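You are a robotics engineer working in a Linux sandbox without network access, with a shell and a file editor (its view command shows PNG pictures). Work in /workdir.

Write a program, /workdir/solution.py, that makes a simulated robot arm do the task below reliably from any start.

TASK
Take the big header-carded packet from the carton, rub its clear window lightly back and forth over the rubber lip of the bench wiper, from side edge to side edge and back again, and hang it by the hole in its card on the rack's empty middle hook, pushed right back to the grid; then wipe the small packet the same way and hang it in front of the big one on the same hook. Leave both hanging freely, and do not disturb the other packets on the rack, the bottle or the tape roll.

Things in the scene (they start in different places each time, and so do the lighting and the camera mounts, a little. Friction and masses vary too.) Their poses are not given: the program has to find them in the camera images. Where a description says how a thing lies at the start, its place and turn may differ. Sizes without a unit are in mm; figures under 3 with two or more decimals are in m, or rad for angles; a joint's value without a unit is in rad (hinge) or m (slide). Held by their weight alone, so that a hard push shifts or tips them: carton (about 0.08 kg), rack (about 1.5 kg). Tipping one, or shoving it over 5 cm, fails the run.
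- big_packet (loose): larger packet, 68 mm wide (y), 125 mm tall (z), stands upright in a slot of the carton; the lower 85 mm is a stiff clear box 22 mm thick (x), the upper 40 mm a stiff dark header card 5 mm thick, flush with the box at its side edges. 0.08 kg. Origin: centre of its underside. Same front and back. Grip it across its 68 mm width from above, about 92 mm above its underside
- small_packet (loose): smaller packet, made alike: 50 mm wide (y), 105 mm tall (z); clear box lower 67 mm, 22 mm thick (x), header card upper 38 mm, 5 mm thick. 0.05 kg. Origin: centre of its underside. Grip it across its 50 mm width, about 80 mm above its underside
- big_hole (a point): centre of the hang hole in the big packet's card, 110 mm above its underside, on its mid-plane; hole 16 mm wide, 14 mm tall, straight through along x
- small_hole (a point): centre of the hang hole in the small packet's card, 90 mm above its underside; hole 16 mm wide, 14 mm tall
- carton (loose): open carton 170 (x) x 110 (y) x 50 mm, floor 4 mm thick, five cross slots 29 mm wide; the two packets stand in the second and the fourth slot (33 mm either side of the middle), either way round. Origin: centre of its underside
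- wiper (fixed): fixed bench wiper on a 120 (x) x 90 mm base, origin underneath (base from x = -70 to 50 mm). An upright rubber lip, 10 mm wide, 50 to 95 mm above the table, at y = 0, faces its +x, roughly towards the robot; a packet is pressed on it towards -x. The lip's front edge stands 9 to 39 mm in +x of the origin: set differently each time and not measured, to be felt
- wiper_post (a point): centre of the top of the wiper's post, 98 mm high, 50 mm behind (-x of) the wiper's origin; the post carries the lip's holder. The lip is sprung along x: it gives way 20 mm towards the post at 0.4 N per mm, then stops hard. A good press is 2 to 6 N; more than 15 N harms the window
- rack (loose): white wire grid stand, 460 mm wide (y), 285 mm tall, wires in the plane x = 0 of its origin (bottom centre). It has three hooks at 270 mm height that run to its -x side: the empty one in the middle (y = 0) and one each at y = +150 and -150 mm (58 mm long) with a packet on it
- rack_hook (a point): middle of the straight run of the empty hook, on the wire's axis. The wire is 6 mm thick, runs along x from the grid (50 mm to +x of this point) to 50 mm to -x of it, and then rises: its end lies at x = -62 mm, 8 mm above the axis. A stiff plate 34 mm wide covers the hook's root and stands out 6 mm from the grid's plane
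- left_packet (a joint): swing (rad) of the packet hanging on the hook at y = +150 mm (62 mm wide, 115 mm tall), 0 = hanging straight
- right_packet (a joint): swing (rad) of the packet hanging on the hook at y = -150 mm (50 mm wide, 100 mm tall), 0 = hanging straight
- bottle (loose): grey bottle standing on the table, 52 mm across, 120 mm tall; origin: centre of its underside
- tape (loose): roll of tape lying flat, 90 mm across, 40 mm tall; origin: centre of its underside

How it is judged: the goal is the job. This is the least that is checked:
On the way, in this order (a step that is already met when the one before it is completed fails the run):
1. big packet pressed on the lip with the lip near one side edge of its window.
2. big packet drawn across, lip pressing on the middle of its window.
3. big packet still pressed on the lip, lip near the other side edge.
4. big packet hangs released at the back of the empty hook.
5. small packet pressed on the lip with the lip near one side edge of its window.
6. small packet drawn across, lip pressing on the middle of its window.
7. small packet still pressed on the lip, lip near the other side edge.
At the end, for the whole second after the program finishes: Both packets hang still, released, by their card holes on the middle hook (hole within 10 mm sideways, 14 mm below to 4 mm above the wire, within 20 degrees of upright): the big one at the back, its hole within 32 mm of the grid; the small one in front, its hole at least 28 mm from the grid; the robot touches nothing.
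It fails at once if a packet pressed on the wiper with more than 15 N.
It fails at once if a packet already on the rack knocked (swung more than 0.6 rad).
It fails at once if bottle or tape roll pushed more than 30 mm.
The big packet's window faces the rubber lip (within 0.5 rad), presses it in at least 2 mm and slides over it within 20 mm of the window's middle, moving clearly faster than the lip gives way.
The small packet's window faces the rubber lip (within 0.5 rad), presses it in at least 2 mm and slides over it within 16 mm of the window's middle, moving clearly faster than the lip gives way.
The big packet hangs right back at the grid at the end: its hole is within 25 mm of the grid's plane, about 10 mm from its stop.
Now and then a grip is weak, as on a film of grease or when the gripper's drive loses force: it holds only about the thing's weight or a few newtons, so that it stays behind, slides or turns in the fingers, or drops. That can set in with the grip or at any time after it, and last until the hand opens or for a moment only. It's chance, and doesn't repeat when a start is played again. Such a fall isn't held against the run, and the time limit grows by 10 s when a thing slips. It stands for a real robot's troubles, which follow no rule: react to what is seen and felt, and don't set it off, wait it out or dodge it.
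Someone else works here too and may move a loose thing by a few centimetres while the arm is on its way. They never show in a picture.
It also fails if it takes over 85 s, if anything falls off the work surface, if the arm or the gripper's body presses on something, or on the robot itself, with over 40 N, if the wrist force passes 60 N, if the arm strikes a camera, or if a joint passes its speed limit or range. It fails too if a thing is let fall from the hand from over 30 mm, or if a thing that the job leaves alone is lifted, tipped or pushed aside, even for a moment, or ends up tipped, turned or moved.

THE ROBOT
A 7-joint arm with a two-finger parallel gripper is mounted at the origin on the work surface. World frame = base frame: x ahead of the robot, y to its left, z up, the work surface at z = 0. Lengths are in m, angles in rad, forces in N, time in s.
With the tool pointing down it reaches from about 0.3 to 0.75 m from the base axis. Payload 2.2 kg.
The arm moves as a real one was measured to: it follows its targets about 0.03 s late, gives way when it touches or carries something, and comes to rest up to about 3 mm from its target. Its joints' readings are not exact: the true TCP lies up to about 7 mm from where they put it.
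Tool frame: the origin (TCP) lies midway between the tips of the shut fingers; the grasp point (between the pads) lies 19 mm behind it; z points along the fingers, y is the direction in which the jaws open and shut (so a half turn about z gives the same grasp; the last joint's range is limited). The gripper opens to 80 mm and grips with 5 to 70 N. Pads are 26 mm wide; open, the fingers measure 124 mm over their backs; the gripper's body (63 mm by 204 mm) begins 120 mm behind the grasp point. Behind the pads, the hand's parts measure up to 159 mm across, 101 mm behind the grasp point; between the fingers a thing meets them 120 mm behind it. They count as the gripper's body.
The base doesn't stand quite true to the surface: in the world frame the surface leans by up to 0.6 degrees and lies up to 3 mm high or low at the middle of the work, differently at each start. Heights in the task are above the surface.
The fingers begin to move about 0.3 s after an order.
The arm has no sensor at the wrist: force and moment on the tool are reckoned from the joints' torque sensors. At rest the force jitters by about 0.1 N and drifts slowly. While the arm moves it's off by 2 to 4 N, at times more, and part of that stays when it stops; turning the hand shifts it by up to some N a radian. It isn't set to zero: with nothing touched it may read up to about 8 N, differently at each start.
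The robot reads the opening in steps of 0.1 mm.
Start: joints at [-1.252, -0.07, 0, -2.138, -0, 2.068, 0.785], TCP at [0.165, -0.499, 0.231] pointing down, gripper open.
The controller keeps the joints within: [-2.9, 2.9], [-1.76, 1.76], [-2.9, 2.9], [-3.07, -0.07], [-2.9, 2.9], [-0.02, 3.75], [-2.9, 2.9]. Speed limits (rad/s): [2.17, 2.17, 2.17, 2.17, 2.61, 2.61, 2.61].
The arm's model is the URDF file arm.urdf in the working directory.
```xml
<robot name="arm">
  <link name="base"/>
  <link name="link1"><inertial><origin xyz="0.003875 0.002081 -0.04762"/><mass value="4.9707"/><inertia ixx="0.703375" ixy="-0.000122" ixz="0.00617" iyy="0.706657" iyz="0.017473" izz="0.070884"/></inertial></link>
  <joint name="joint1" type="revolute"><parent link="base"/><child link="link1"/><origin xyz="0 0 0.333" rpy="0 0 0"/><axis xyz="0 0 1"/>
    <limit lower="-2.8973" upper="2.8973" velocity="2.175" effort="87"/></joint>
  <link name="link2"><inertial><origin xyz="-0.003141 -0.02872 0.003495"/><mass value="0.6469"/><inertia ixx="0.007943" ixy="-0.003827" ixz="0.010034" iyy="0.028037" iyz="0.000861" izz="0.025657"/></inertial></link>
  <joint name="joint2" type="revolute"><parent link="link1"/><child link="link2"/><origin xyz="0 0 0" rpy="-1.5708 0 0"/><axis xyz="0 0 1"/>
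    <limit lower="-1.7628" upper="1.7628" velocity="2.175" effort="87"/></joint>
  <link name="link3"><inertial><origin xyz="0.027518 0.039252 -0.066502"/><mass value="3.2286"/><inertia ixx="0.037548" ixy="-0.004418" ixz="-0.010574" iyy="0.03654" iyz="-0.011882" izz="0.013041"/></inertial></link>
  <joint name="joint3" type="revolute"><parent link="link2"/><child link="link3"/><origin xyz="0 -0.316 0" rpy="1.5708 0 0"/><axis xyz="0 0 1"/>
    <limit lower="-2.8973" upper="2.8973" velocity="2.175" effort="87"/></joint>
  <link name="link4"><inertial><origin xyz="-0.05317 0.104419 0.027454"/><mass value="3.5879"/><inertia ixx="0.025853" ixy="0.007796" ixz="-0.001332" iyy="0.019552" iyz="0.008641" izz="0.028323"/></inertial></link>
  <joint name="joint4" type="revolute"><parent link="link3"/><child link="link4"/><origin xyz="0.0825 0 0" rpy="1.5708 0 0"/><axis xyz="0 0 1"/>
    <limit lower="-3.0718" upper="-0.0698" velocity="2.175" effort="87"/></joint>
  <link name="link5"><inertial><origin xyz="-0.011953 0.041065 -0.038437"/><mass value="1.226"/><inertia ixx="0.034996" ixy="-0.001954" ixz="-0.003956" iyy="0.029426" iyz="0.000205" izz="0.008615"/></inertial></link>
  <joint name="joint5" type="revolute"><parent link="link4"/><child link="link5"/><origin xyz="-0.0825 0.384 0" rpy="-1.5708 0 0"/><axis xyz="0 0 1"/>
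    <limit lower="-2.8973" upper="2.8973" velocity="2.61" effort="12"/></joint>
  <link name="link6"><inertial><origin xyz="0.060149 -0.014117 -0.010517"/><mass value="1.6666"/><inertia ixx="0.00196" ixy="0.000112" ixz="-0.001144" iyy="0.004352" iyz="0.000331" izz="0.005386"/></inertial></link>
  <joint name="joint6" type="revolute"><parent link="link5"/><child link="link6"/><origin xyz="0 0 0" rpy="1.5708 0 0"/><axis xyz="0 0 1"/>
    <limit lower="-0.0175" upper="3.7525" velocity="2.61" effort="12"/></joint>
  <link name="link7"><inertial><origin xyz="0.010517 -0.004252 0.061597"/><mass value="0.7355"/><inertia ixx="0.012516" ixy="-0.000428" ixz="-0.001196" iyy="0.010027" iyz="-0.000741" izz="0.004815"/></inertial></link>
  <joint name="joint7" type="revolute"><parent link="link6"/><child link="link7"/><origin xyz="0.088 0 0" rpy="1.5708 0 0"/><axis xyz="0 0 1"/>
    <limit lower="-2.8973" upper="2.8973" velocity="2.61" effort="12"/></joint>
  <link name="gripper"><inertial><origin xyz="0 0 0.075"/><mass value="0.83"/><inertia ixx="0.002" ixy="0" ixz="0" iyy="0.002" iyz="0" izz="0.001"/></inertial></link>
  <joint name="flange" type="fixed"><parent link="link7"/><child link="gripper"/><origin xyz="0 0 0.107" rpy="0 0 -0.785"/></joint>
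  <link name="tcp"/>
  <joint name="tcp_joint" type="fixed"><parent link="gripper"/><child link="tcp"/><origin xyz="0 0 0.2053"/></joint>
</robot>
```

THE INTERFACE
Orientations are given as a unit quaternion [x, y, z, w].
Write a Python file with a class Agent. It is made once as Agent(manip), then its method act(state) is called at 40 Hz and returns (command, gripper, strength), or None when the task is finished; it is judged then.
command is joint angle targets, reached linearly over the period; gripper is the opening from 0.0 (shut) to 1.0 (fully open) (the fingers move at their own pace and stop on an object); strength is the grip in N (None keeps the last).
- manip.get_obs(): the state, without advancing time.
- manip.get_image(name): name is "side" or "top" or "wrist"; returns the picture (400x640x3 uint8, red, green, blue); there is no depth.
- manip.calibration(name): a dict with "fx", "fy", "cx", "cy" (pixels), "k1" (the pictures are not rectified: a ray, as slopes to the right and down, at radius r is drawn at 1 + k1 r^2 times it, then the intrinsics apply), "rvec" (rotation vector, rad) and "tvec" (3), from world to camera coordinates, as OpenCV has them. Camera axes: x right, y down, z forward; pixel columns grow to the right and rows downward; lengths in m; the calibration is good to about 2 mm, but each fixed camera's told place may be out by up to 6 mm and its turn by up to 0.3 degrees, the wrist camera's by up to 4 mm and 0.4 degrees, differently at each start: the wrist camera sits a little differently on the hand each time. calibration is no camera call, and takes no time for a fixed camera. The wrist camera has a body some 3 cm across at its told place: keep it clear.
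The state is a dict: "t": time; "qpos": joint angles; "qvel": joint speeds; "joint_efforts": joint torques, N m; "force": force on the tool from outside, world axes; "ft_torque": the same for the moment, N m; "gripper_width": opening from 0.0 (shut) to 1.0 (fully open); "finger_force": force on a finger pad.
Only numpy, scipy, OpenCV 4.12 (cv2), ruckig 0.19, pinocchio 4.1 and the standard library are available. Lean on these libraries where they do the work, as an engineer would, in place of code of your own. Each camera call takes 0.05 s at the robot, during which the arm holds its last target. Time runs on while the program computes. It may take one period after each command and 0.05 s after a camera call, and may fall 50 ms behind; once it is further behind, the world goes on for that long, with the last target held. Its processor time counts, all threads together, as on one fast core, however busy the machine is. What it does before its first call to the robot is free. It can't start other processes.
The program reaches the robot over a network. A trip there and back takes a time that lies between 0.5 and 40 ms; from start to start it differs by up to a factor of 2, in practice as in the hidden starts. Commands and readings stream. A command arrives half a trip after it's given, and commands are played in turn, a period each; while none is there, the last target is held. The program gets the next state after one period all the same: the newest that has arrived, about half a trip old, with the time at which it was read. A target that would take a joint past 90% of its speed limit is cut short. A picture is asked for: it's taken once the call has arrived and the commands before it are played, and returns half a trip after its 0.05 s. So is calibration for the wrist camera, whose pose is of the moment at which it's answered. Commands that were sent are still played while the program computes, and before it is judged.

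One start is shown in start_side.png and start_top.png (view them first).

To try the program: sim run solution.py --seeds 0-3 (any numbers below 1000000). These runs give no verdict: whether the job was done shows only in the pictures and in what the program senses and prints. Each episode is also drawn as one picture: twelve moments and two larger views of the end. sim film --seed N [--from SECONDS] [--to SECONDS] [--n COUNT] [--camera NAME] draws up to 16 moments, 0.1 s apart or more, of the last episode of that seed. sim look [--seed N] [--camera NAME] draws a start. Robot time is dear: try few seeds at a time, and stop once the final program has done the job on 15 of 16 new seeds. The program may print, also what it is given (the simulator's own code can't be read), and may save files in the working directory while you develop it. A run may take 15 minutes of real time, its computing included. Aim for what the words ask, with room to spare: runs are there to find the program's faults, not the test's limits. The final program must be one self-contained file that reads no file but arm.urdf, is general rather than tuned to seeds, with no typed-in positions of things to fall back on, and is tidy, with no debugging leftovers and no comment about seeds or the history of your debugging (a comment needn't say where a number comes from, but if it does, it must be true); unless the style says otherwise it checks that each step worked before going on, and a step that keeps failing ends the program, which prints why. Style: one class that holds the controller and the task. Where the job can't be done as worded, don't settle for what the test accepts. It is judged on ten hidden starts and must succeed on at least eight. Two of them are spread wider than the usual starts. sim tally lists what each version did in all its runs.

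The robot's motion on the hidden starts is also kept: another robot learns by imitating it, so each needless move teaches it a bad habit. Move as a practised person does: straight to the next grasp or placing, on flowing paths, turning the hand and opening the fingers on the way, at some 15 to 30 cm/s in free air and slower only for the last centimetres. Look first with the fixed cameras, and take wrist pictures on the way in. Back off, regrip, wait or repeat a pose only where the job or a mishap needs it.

View /workdir/start_side.png

View /workdir/start_top.png

```bash
cd /workdir; ls -la; sim --help; sim run --help; sim look --help; sim film --help; nproc; python3 -V
```

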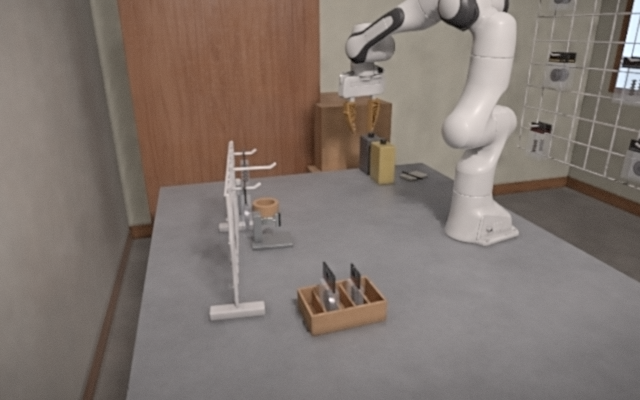

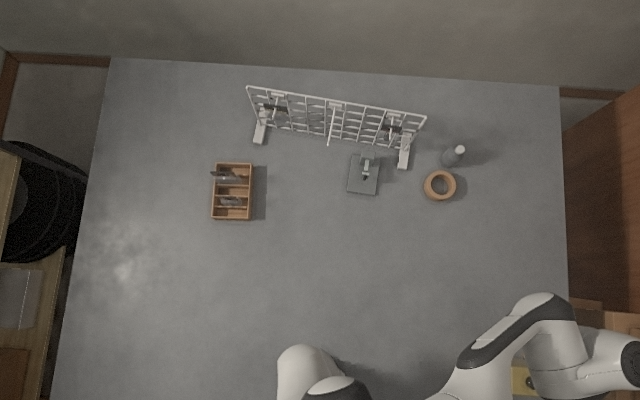

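```text
total 620
drwxr-xr-x  3 agent agent   4096 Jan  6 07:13 .
drwxr-xr-x 23 root  root    4096 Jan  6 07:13 ..
-rw-r--r--  1 agent agent   3568 Jan  1  1970 arm.urdf
drwxr-xr-x  2 agent agent   4096 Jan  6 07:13 pics
-rw-r--r--  1 agent agent 302200 Jan  1  1970 start_side.png
-rw-r--r--  1 agent agent 313703 Jan  1  1970 start_top.png
usage: sim [-h] {run,look,film,tally} ...

positional arguments:
  {run,look,film,tally}

options:
  -h, --help            show this help message and exit
usage: sim run [-h] [--seeds SEEDS] [--film] program

positional arguments:
  program

options:
  -h, --help     show this help message and exit
  --seeds SEEDS
  --film
usage: sim look [-h] [--seed SEED] [--camera CAMERA]

options:
  -h, --help       show this help message and exit
  --seed SEED
  --camera CAMERA
usage: sim film [-h] [--seed SEED] [--from START] [--to STOP] [--n N]
                [--camera CAMERA]

options:
  -h, --help       show this help message and exit
  --seed SEED
  --from START
  --to STOP
  --n N
  --camera CAMERA
4
Python 3.13.15
```

```bash
cd /workdir; mkdir -p dev data; cat > dev/grab.py <<'E'
import numpy as np, cv2, pickle, os, time
class Agent:
    def __init__(s, m): s.m=m
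    def act(s, st):
        d={'st':st}
        for c in ('side','top','wrist'):
            d[c]=s.m.get_image(c); d[c+'_cal']=s.m.calibration(c)
            print(c, d[c+'_cal'])
        print(st, s.m.get_obs()['t'], os.getcwd())
        pickle.dump(d,open('data/s_%d.pkl'%time.time_ns(),'wb'))
        return None
E
time sim run dev/grab.py --seeds 0-3; ls data pics; sim look --seed 1; sim tally
```

```text
seed 0: ran (1.47 s)
  peaks (forces smoothed over 0.04 s; joint_speed as a share of its limit): {'wrist_N': 0.05, 'joint_speed': 0.0}
  printed:
    side {'fx': 436.7549344812472, 'fy': 436.7549344812472, 'cx': 317.94767971119927, 'cy': 197.19673825559, 'k1': -0.021458354019304304, 'rvec': array([ 0.26761369,  2.44400354, -1.70393818]), 'tvec': array([0.49602657, 0.12996161, 1.32020405])}
    top {'fx': 423.68777166676665, 'fy': 423.68777166676665, 'cx': 318.58100395854393, 'cy': 194.8144721233726, 'k1': -0.02503421128646041, 'rvec': array([ 2.07282306, -2.12540446,  0.23345145]), 'tvec': array([0.01245931, 0.53615029, 1.19674936])}
    wrist {'fx': 398.6563799691551, 'fy': 398.6563799691551, 'cx': 325.2764304953943, 'cy': 199.38520803914227, 'k1': -0.007319727544019275, 'rvec': array([-0.48992802,  3.03201372,  0.40943484]), 'tvec': array([-0.02203656,  0.47106041,  0.55984558])}
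    {'t': 0.0, 'qpos': array([-1.25202904e+00, -7.03261536e-02,  5.58367933e-05, -2.14011485e+00,
            2.32857162e-05,  2.06795080e+00,  7.85055002e-01]), 'qvel': array([-6.41101993e-04, -2.27460311e-04, -5.71290352e-04, -6.98180460e-04,
            5.10320246e-06,  1.00349056e-03,  2.28241879e-04]), 'joint_efforts': array([ -1.66474154, -30.58689577,  -1.72465242,  26.40152257,
             0.21957731,   3.63106257,   0.22025506]), 'force': array([ 2.11448901,  2.65652392, -4.35989038]), 'ft_torque': array([ 0.43303297, -0.15177411,  0.1155155 ]), 'finger_force': 0.0, 'gripper_width': 0.99927950310559} 0.1667 /workdir
seed 1: ran (1.47 s)
  peaks (forces smoothed over 0.04 s; joint_speed as a share of its limit): {'wrist_N': 0.05, 'joint_speed': 0.0}
  printed:
    side {'fx': 436.7549344812472, 'fy': 436.7549344812472, 'cx': 317.94767971119927, 'cy': 197.19673825559, 'k1': -0.021458354019304304, 'rvec': array([ 0.32192595,  2.45149869, -1.71484372]), 'tvec': array([0.49238659, 0.1067143 , 1.34197607])}
    top {'fx': 423.68777166676665, 'fy': 423.68777166676665, 'cx': 318.58100395854393, 'cy': 194.8144721233726, 'k1': -0.02503421128646041, 'rvec': array([ 2.05846879, -2.1421918 ,  0.23387564]), 'tvec': array([0.03423758, 0.53081483, 1.21980776])}
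    wrist {'fx': 398.6563799691551, 'fy': 398.6563799691551, 'cx': 325.2764304953943, 'cy': 199.38520803914227, 'k1': -0.007319727544019275, 'rvec': array([-0.4899276 ,  3.03201512,  0.40943537]), 'tvec': array([-0.02203315,  0.47106089,  0.55984704])}
    {'t': 0.0, 'qpos': array([-1.25199363e+00, -7.02916926e-02,  6.63699277e-06, -2.14014869e+00,
            3.47081112e-05,  2.06804499e+00,  7.84985243e-01]), 'qvel': array([-0.00050688,  0.00022466,  0.00099268,  0.00104866,  0.00048228,
           -0.00067622,  0.00060485]), 'joint_efforts': array([  0.80537788, -29.15106844,   0.76777783,  23.39564744,
             0.62403853,   2.42201011,   0.08949922]), 'force': array([ 0.00673675, -3.53608711, -1.15133335]), 'ft_torque': array([ 0.00690546, -0.00804217, -0.00578342]), 'finger_force': 0.0, 'gripper_width': 0.99927950310559} 0.175 /workdir
seed 2: ran (1.47 s)
  peaks (forces smoothed over 0.04 s; joint_speed as a share of its limit): {'wrist_N': 0.04, 'joint_speed': 0.0}
  printed:
    side {'fx': 436.7549344812472, 'fy': 436.7549344812472, 'cx': 317.94767971119927, 'cy': 197.19673825559, 'k1': -0.021458354019304304, 'rvec': array([ 0.27140872,  2.48330179, -1.68426942]), 'tvec': array([0.50967313, 0.11678642, 1.3426782 ])}
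    top {'fx': 423.68777166676665, 'fy': 423.68777166676665, 'cx': 318.58100395854393, 'cy': 194.8144721233726, 'k1': -0.02503421128646041, 'rvec': array([ 1.99512641, -2.2035114 ,  0.2519544 ]), 'tvec': array([0.05054329, 0.53534301, 1.22115022])}
    wrist {'fx': 398.6563799691551, 'fy': 398.6563799691551, 'cx': 325.2764304953943, 'cy': 199.38520803914227, 'k1': -0.007319727544019275, 'rvec': array([-0.4899278 ,  3.03201345,  0.40943445]), 'tvec': array([-0.02203349,  0.47105631,  0.55984918])}
    {'t': 0.0, 'qpos': array([-1.25194649e+00, -7.02931856e-02,  2.91836751e-05, -2.14011848e+00,
           -5.48289632e-06,  2.06807232e+00,  7.85008876e-01]), 'qvel': array([ 3.77872338e-04,  1.09416594e-04,  3.25016451e-04, -2.28358855e-04,
            3.62473811e-04,  4.17645782e-04, -2.73991777e-05]), 'joint_efforts': array([ 1.65105591e-02, -3.02415411e+01, -3.60427060e-02,  2.53624700e+01,
            3.10125580e-01,  2.97846225e+00,  1.24937803e-01]), 'force': array([-0.17067865, -0.5223766 , -4.00861042]), 'ft_torque': array([ 0.09189441, -0.3001341 ,  0.03263605]), 'finger_force': 0.0, 'gripper_width': 0.99927950310559} 0.1667 /workdir
seed 3: ran (1.47 s)
  peaks (forces smoothed over 0.04 s; joint_speed as a share of its limit): {'wrist_N': 0.08, 'joint_speed': 0.0}
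  printed:
    side {'fx': 436.7549344812472, 'fy': 436.7549344812472, 'cx': 317.94767971119927, 'cy': 197.19673825559, 'k1': -0.021458354019304304, 'rvec': array([ 0.28231729,  2.43526452, -1.74531964]), 'tvec': array([0.4814575 , 0.14019475, 1.32796323])}
    top {'fx': 423.68777166676665, 'fy': 423.68777166676665, 'cx': 318.58100395854393, 'cy': 194.8144721233726, 'k1': -0.02503421128646041, 'rvec': array([ 2.20290599, -2.01113584,  0.21837713]), 'tvec': array([-0.01979398,  0.51403908,  1.22616713])}
    wrist {'fx': 398.6563799691551, 'fy': 398.6563799691551, 'cx': 325.2764304953943, 'cy': 199.38520803914227, 'k1': -0.007319727544019275, 'rvec': array([-0.48992549,  3.03201301,  0.40943429]), 'tvec': array([-0.02203672,  0.47106063,  0.55984586])}
    {'t': 0.0, 'qpos': array([-1.25198259e+00, -7.02962433e-02, -5.79017226e-06, -2.14012105e+00,
            7.92341124e-05,  2.06802698e+00,  7.85019998e-01]), 'qvel': array([ 2.22689225e-05,  9.11845901e-04, -1.07682147e-04, -9.06947087e-05,
           -1.17766669e-04, -1.97854543e-04,  8.20800364e-05]), 'joint_efforts': array([ -1.23109452, -27.44760167,  -1.32795031,  22.86164461,
             0.40892487,   2.51441587,   0.16831737]), 'force': array([1.55900115, 0.66014593, 1.44724625]), 'ft_torque': array([-0.01918131, -0.11145121,  0.05923537]), 'finger_force': 0.0, 'gripper_width': 0.99927950310559} 0.175 /workdir
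4 run
data:
s_1799219629208163805.pkl
s_1799219629219226793.pkl
s_1799219629225543018.pkl
s_1799219629235081855.pkl

pics:
picture: /workdir/pics/look_1.png
version 1, dev/grab.py: 4 runs, on seeds 0-3; peak wrist force 0 N, highest fall 0 mm, largest shift of a thing to be left alone 0 mm
The program as it stands hasn't run.

real	0m3.846s
user	0m0.026s
sys	0m0.000s
```

```bash
cd /workdir; sed -i '/print/d' dev/grab.py; sim run dev/grab.py --seeds 4-15 >/dev/null; cat > dev/ld.py <<'E'
import pickle,glob,cv2,numpy as np
D=[pickle.load(open(f,'rb')) for f in sorted(glob.glob('/workdir/data/s_*.pkl'))]
def save(n,im): cv2.imwrite('/workdir/pics/'+n+'.png',im[...,::-1])
def tile(ims,c):
    ims=list(ims)
    while len(ims)%c: ims.append(np.zeros_like(ims[0]))
    return np.vstack([np.hstack(ims[i:i+c]) for i in range(0,len(ims),c)])
E
cd dev; python3 -c "
from ld import *
save('tops',tile([d['top'][30:300,120:560] for d in D],4))
save('sides',tile([d['side'][100:400,100:540] for d in D],4))
save('w',tile([d['wrist'] for d in D[:2]],2))
for d in D[:4]:
  for c in ('side','top','wrist'):
    k=d[c+'_cal'];R=cv2.Rodrigues(k['rvec'])[0];print(c,-R.T@k['tvec'],R[2])
"
```

View /workdir/pics/tops.png

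View /workdir/pics/sides.png

View /workdir/pics/w.png

```text
side [0.76509607 1.06253049 0.60153761] [-0.20613127 -0.9061689  -0.36928014]
top [0.24408804 0.02102717 1.31161485] [ 0.2287694  -0.01849729 -0.97330489]
wrist [ 0.16908472 -0.57891251  0.41482682] [-0.08391141  0.25167667 -0.96416686]
side [0.76997749 1.04580553 0.56506333] [-0.2236359  -0.9121555  -0.34345208]
top [ 0.25374636 -0.00375936  1.28663128] [ 0.22464269  0.00221556 -0.97443869]
wrist [ 0.16908266 -0.57891643  0.41482215] [-0.08391112  0.25167693 -0.96416681]
side [0.7738163  1.06391571 0.56923103] [-0.22910661 -0.91040171 -0.34449801]
top [0.2459537  0.0143723  1.30773383] [ 0.22329645 -0.00102565 -0.97475004]
wrist [ 0.16908529 -0.57891643  0.41482341] [-0.08390976  0.25167739 -0.96416681]
side [0.74388251 1.07118179 0.56049141] [-0.21502003 -0.92217351 -0.32150023]
top [0.2474862  0.01036392 1.30642909] [ 0.20793297  0.01297495 -0.97805702]
wrist [ 0.16908234 -0.57891677  0.41482243] [-0.08391202  0.25167656 -0.96416683]
```

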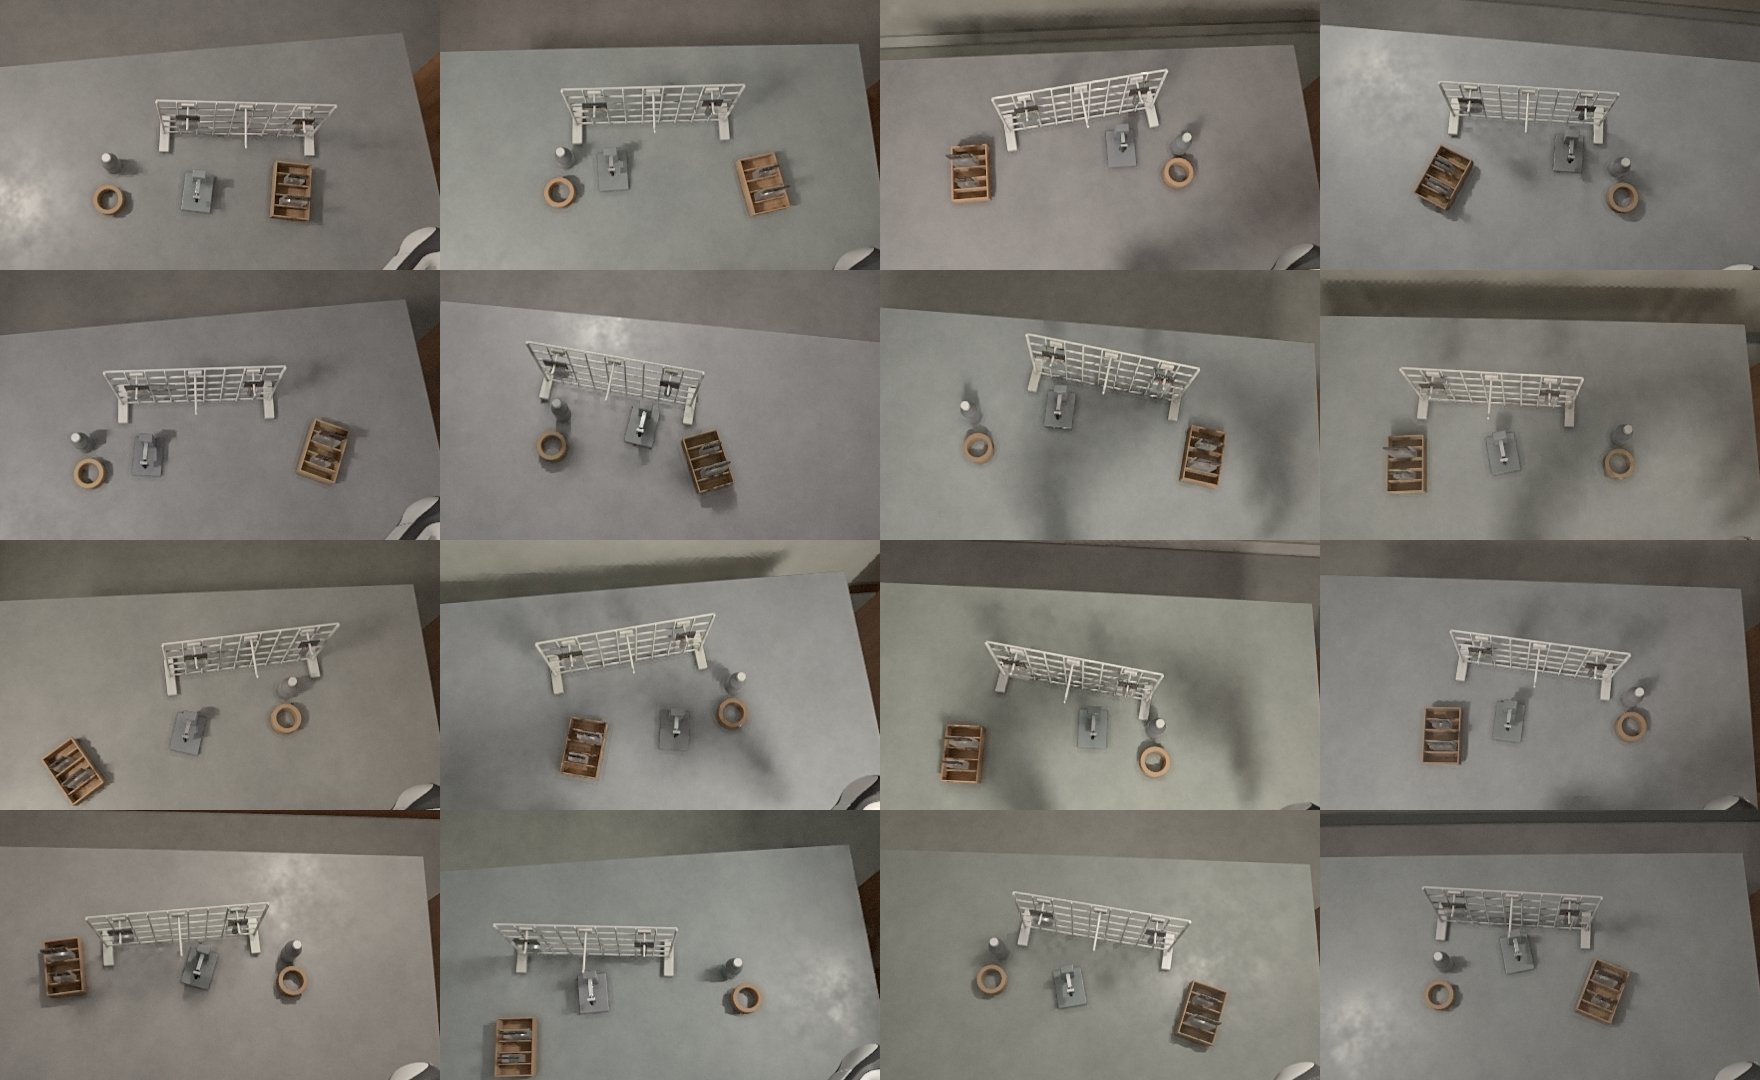

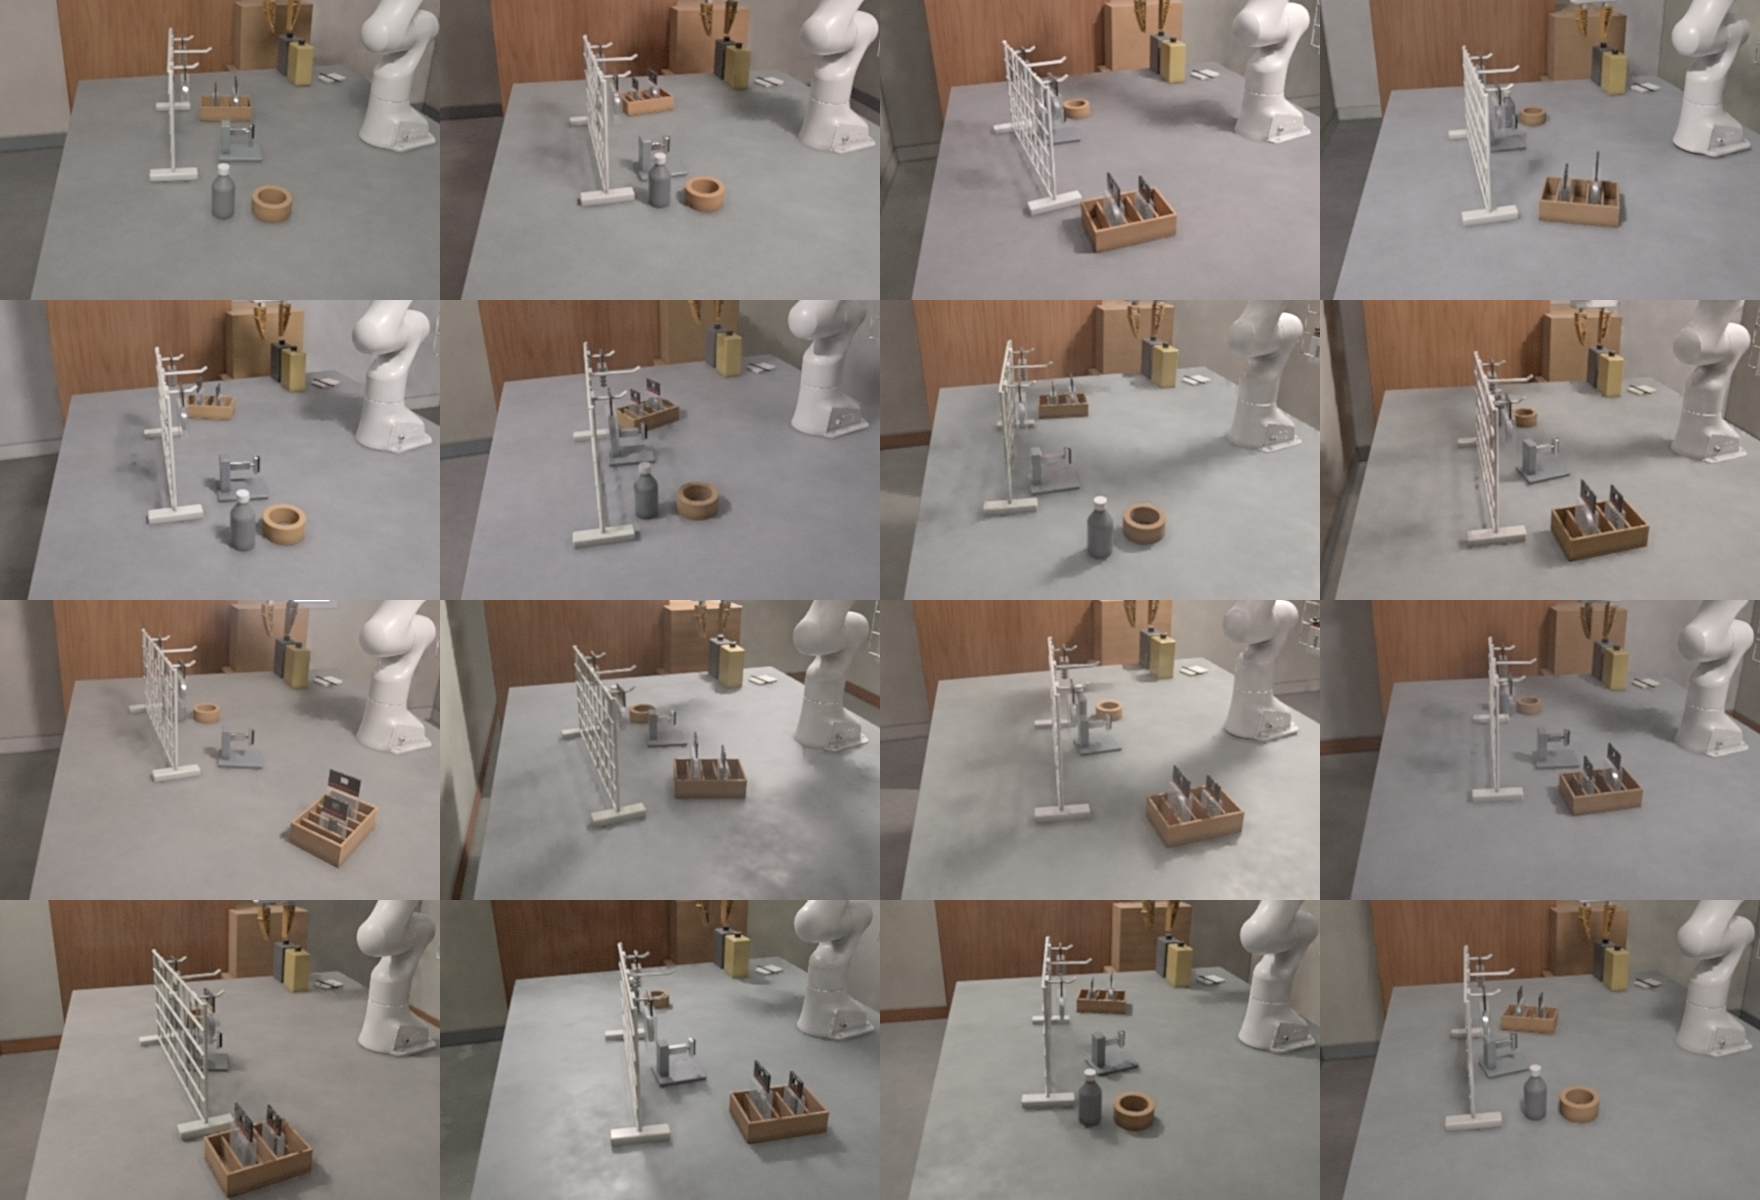

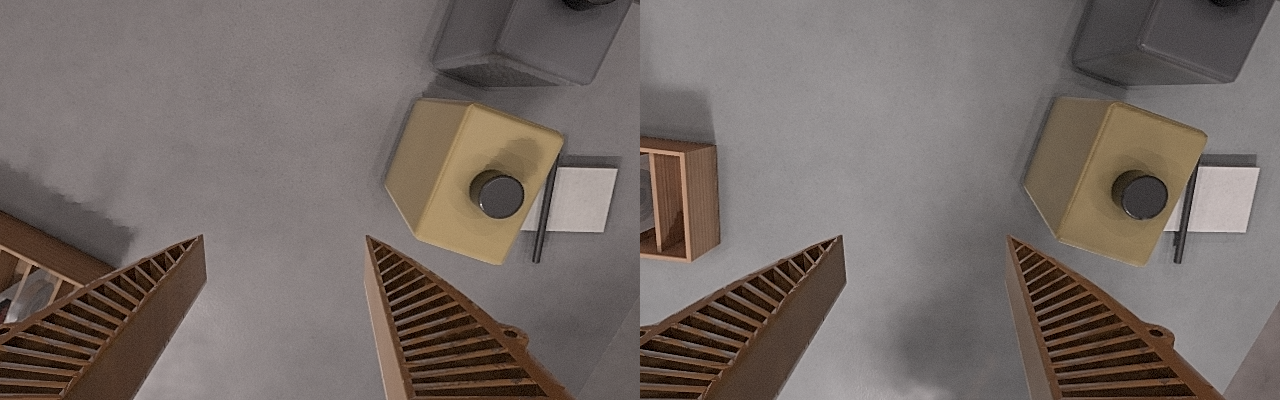

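```bash
cd /workdir/dev; python3 -c "
from ld import *
z=lambda im,k: cv2.resize(im,None,fx=k,fy=k,interpolation=cv2.INTER_CUBIC)
save('z',np.vstack([z(D[13]['top'][100:310,150:470],5),]))
save('z2',np.vstack([z(D[13]['side'][130:390,240:520],5),]))
import pinocchio as pin
m=pin.buildModelFromUrdf('../arm.urdf');dd=m.createData()
for d in D[:4]:
  pin.framesForwardKinematics(m,dd,d['st']['qpos']);T=dd.oMf[m.getFrameId('tcp')]
  k=d['wrist_cal'];R=cv2.Rodrigues(k['rvec'])[0];C=pin.SE3(R,k['tvec']).inverse()
  print(T.inverse()*C)
print(T)
"
```

View /workdir/pics/z.png

View /workdir/pics/z2.png

```text
  R =
  0.00157753    -0.964629    -0.263605
    0.999999   0.00142168  0.000781987
-0.000379565    -0.263606      0.96463
  p =  0.078206 0.0209317 -0.184737

  R =
  0.00169338    -0.964652    -0.263523
    0.999998   0.00152737  0.000834831
-0.000402823    -0.263524     0.964653
  p = 0.0782289 0.0208987 -0.184731

  R =
  0.00164215    -0.964645    -0.263548
    0.999999   0.00147473   0.00083309
-0.000414975    -0.263549     0.964646
  p = 0.0782218 0.0208935 -0.184756

  R =
  0.00169872    -0.964641    -0.263562
    0.999998   0.00151804  0.000889203
-0.000457665    -0.263563     0.964642
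  p = 0.0782185 0.0208942 -0.184741

  R =
     0.31338    -0.949628 -0.000490026
   -0.949626     -0.31338   0.00173148
 -0.00179783 -7.72703e-05    -0.999998
  p =  0.164321 -0.497771  0.230224
```

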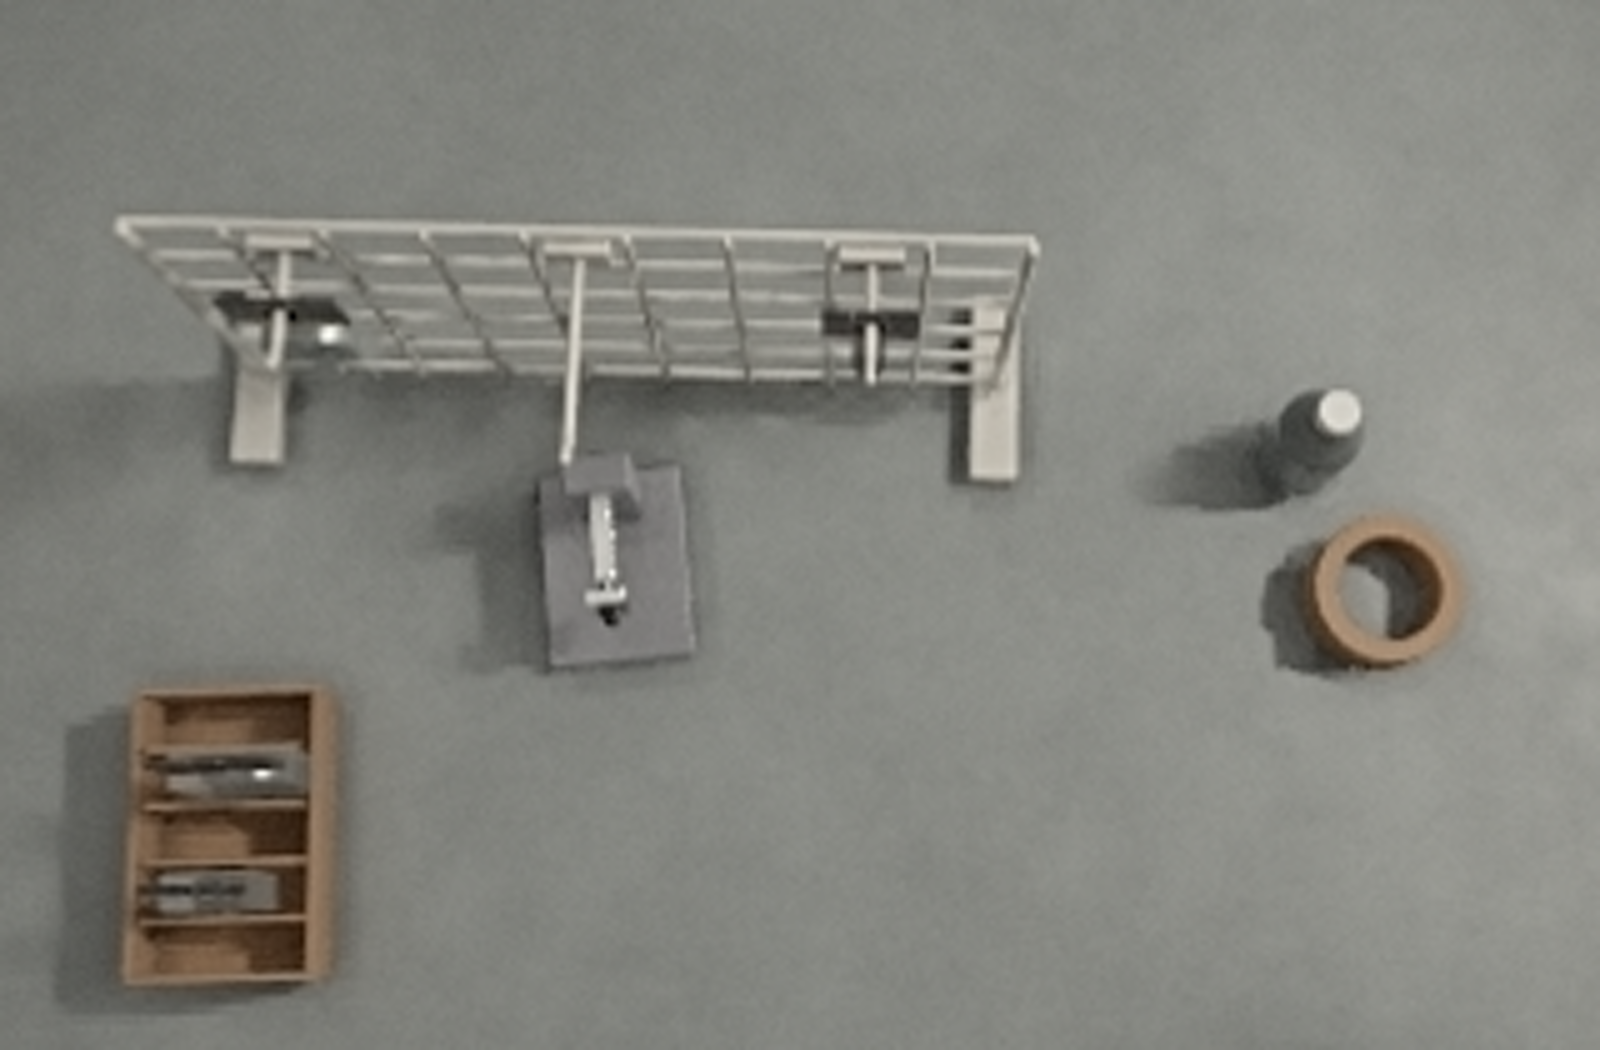

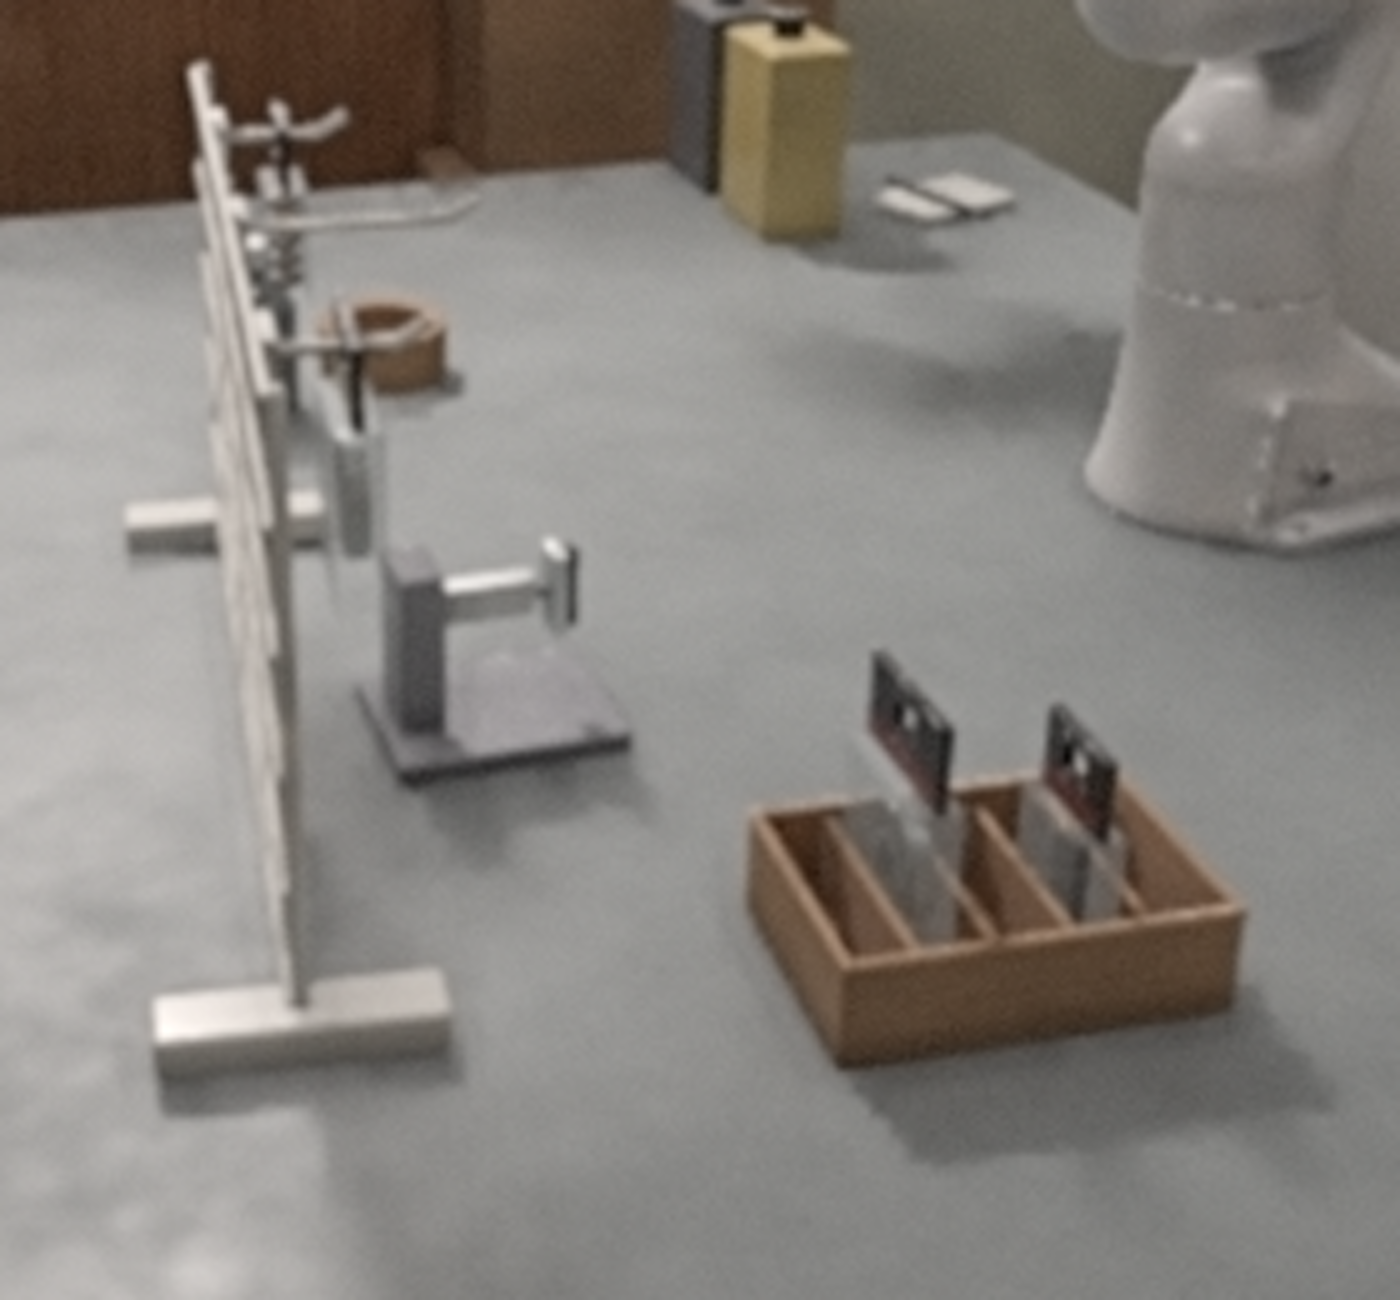

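```bash
cd /workdir/dev; cat >> ld.py <<'E'
def proj(k,P):
    R=cv2.Rodrigues(np.asarray(k['rvec']))[0];c=P@R.T+k['tvec'];n=c[...,:2]/c[...,2:]
    n=n*(1+k['k1']*(n**2).sum(-1,keepdims=True));return n*[k['fx'],k['fy']]+[k['cx'],k['cy']]
def ortho(im,k,z,xr,yr,s):
    X,Y=np.meshgrid(np.arange(xr[1],xr[0],-s),np.arange(yr[1],yr[0],-s),indexing='ij')
    return cv2.remap(im,proj(k,np.stack([X,Y,X*0+z],-1)).astype('f4'),None,cv2.INTER_CUBIC)
def zoom(im,k): return cv2.resize(im,None,fx=k,fy=k,interpolation=cv2.INTER_CUBIC)
E
python3 -c "
from ld import *
save('z',tile([ortho(d['top'],d['top_cal'],0.09,(0.2,0.9),(-0.6,0.6),0.0025) for d in D],4))
save('z2',np.vstack([ortho(D[13]['top'],D[13]['top_cal'],z,(0.4,0.8),(-0.3,0.5),0.0005) for z in (0.28,0.01)]))
"
```

View /workdir/pics/z.png

View /workdir/pics/z2.png

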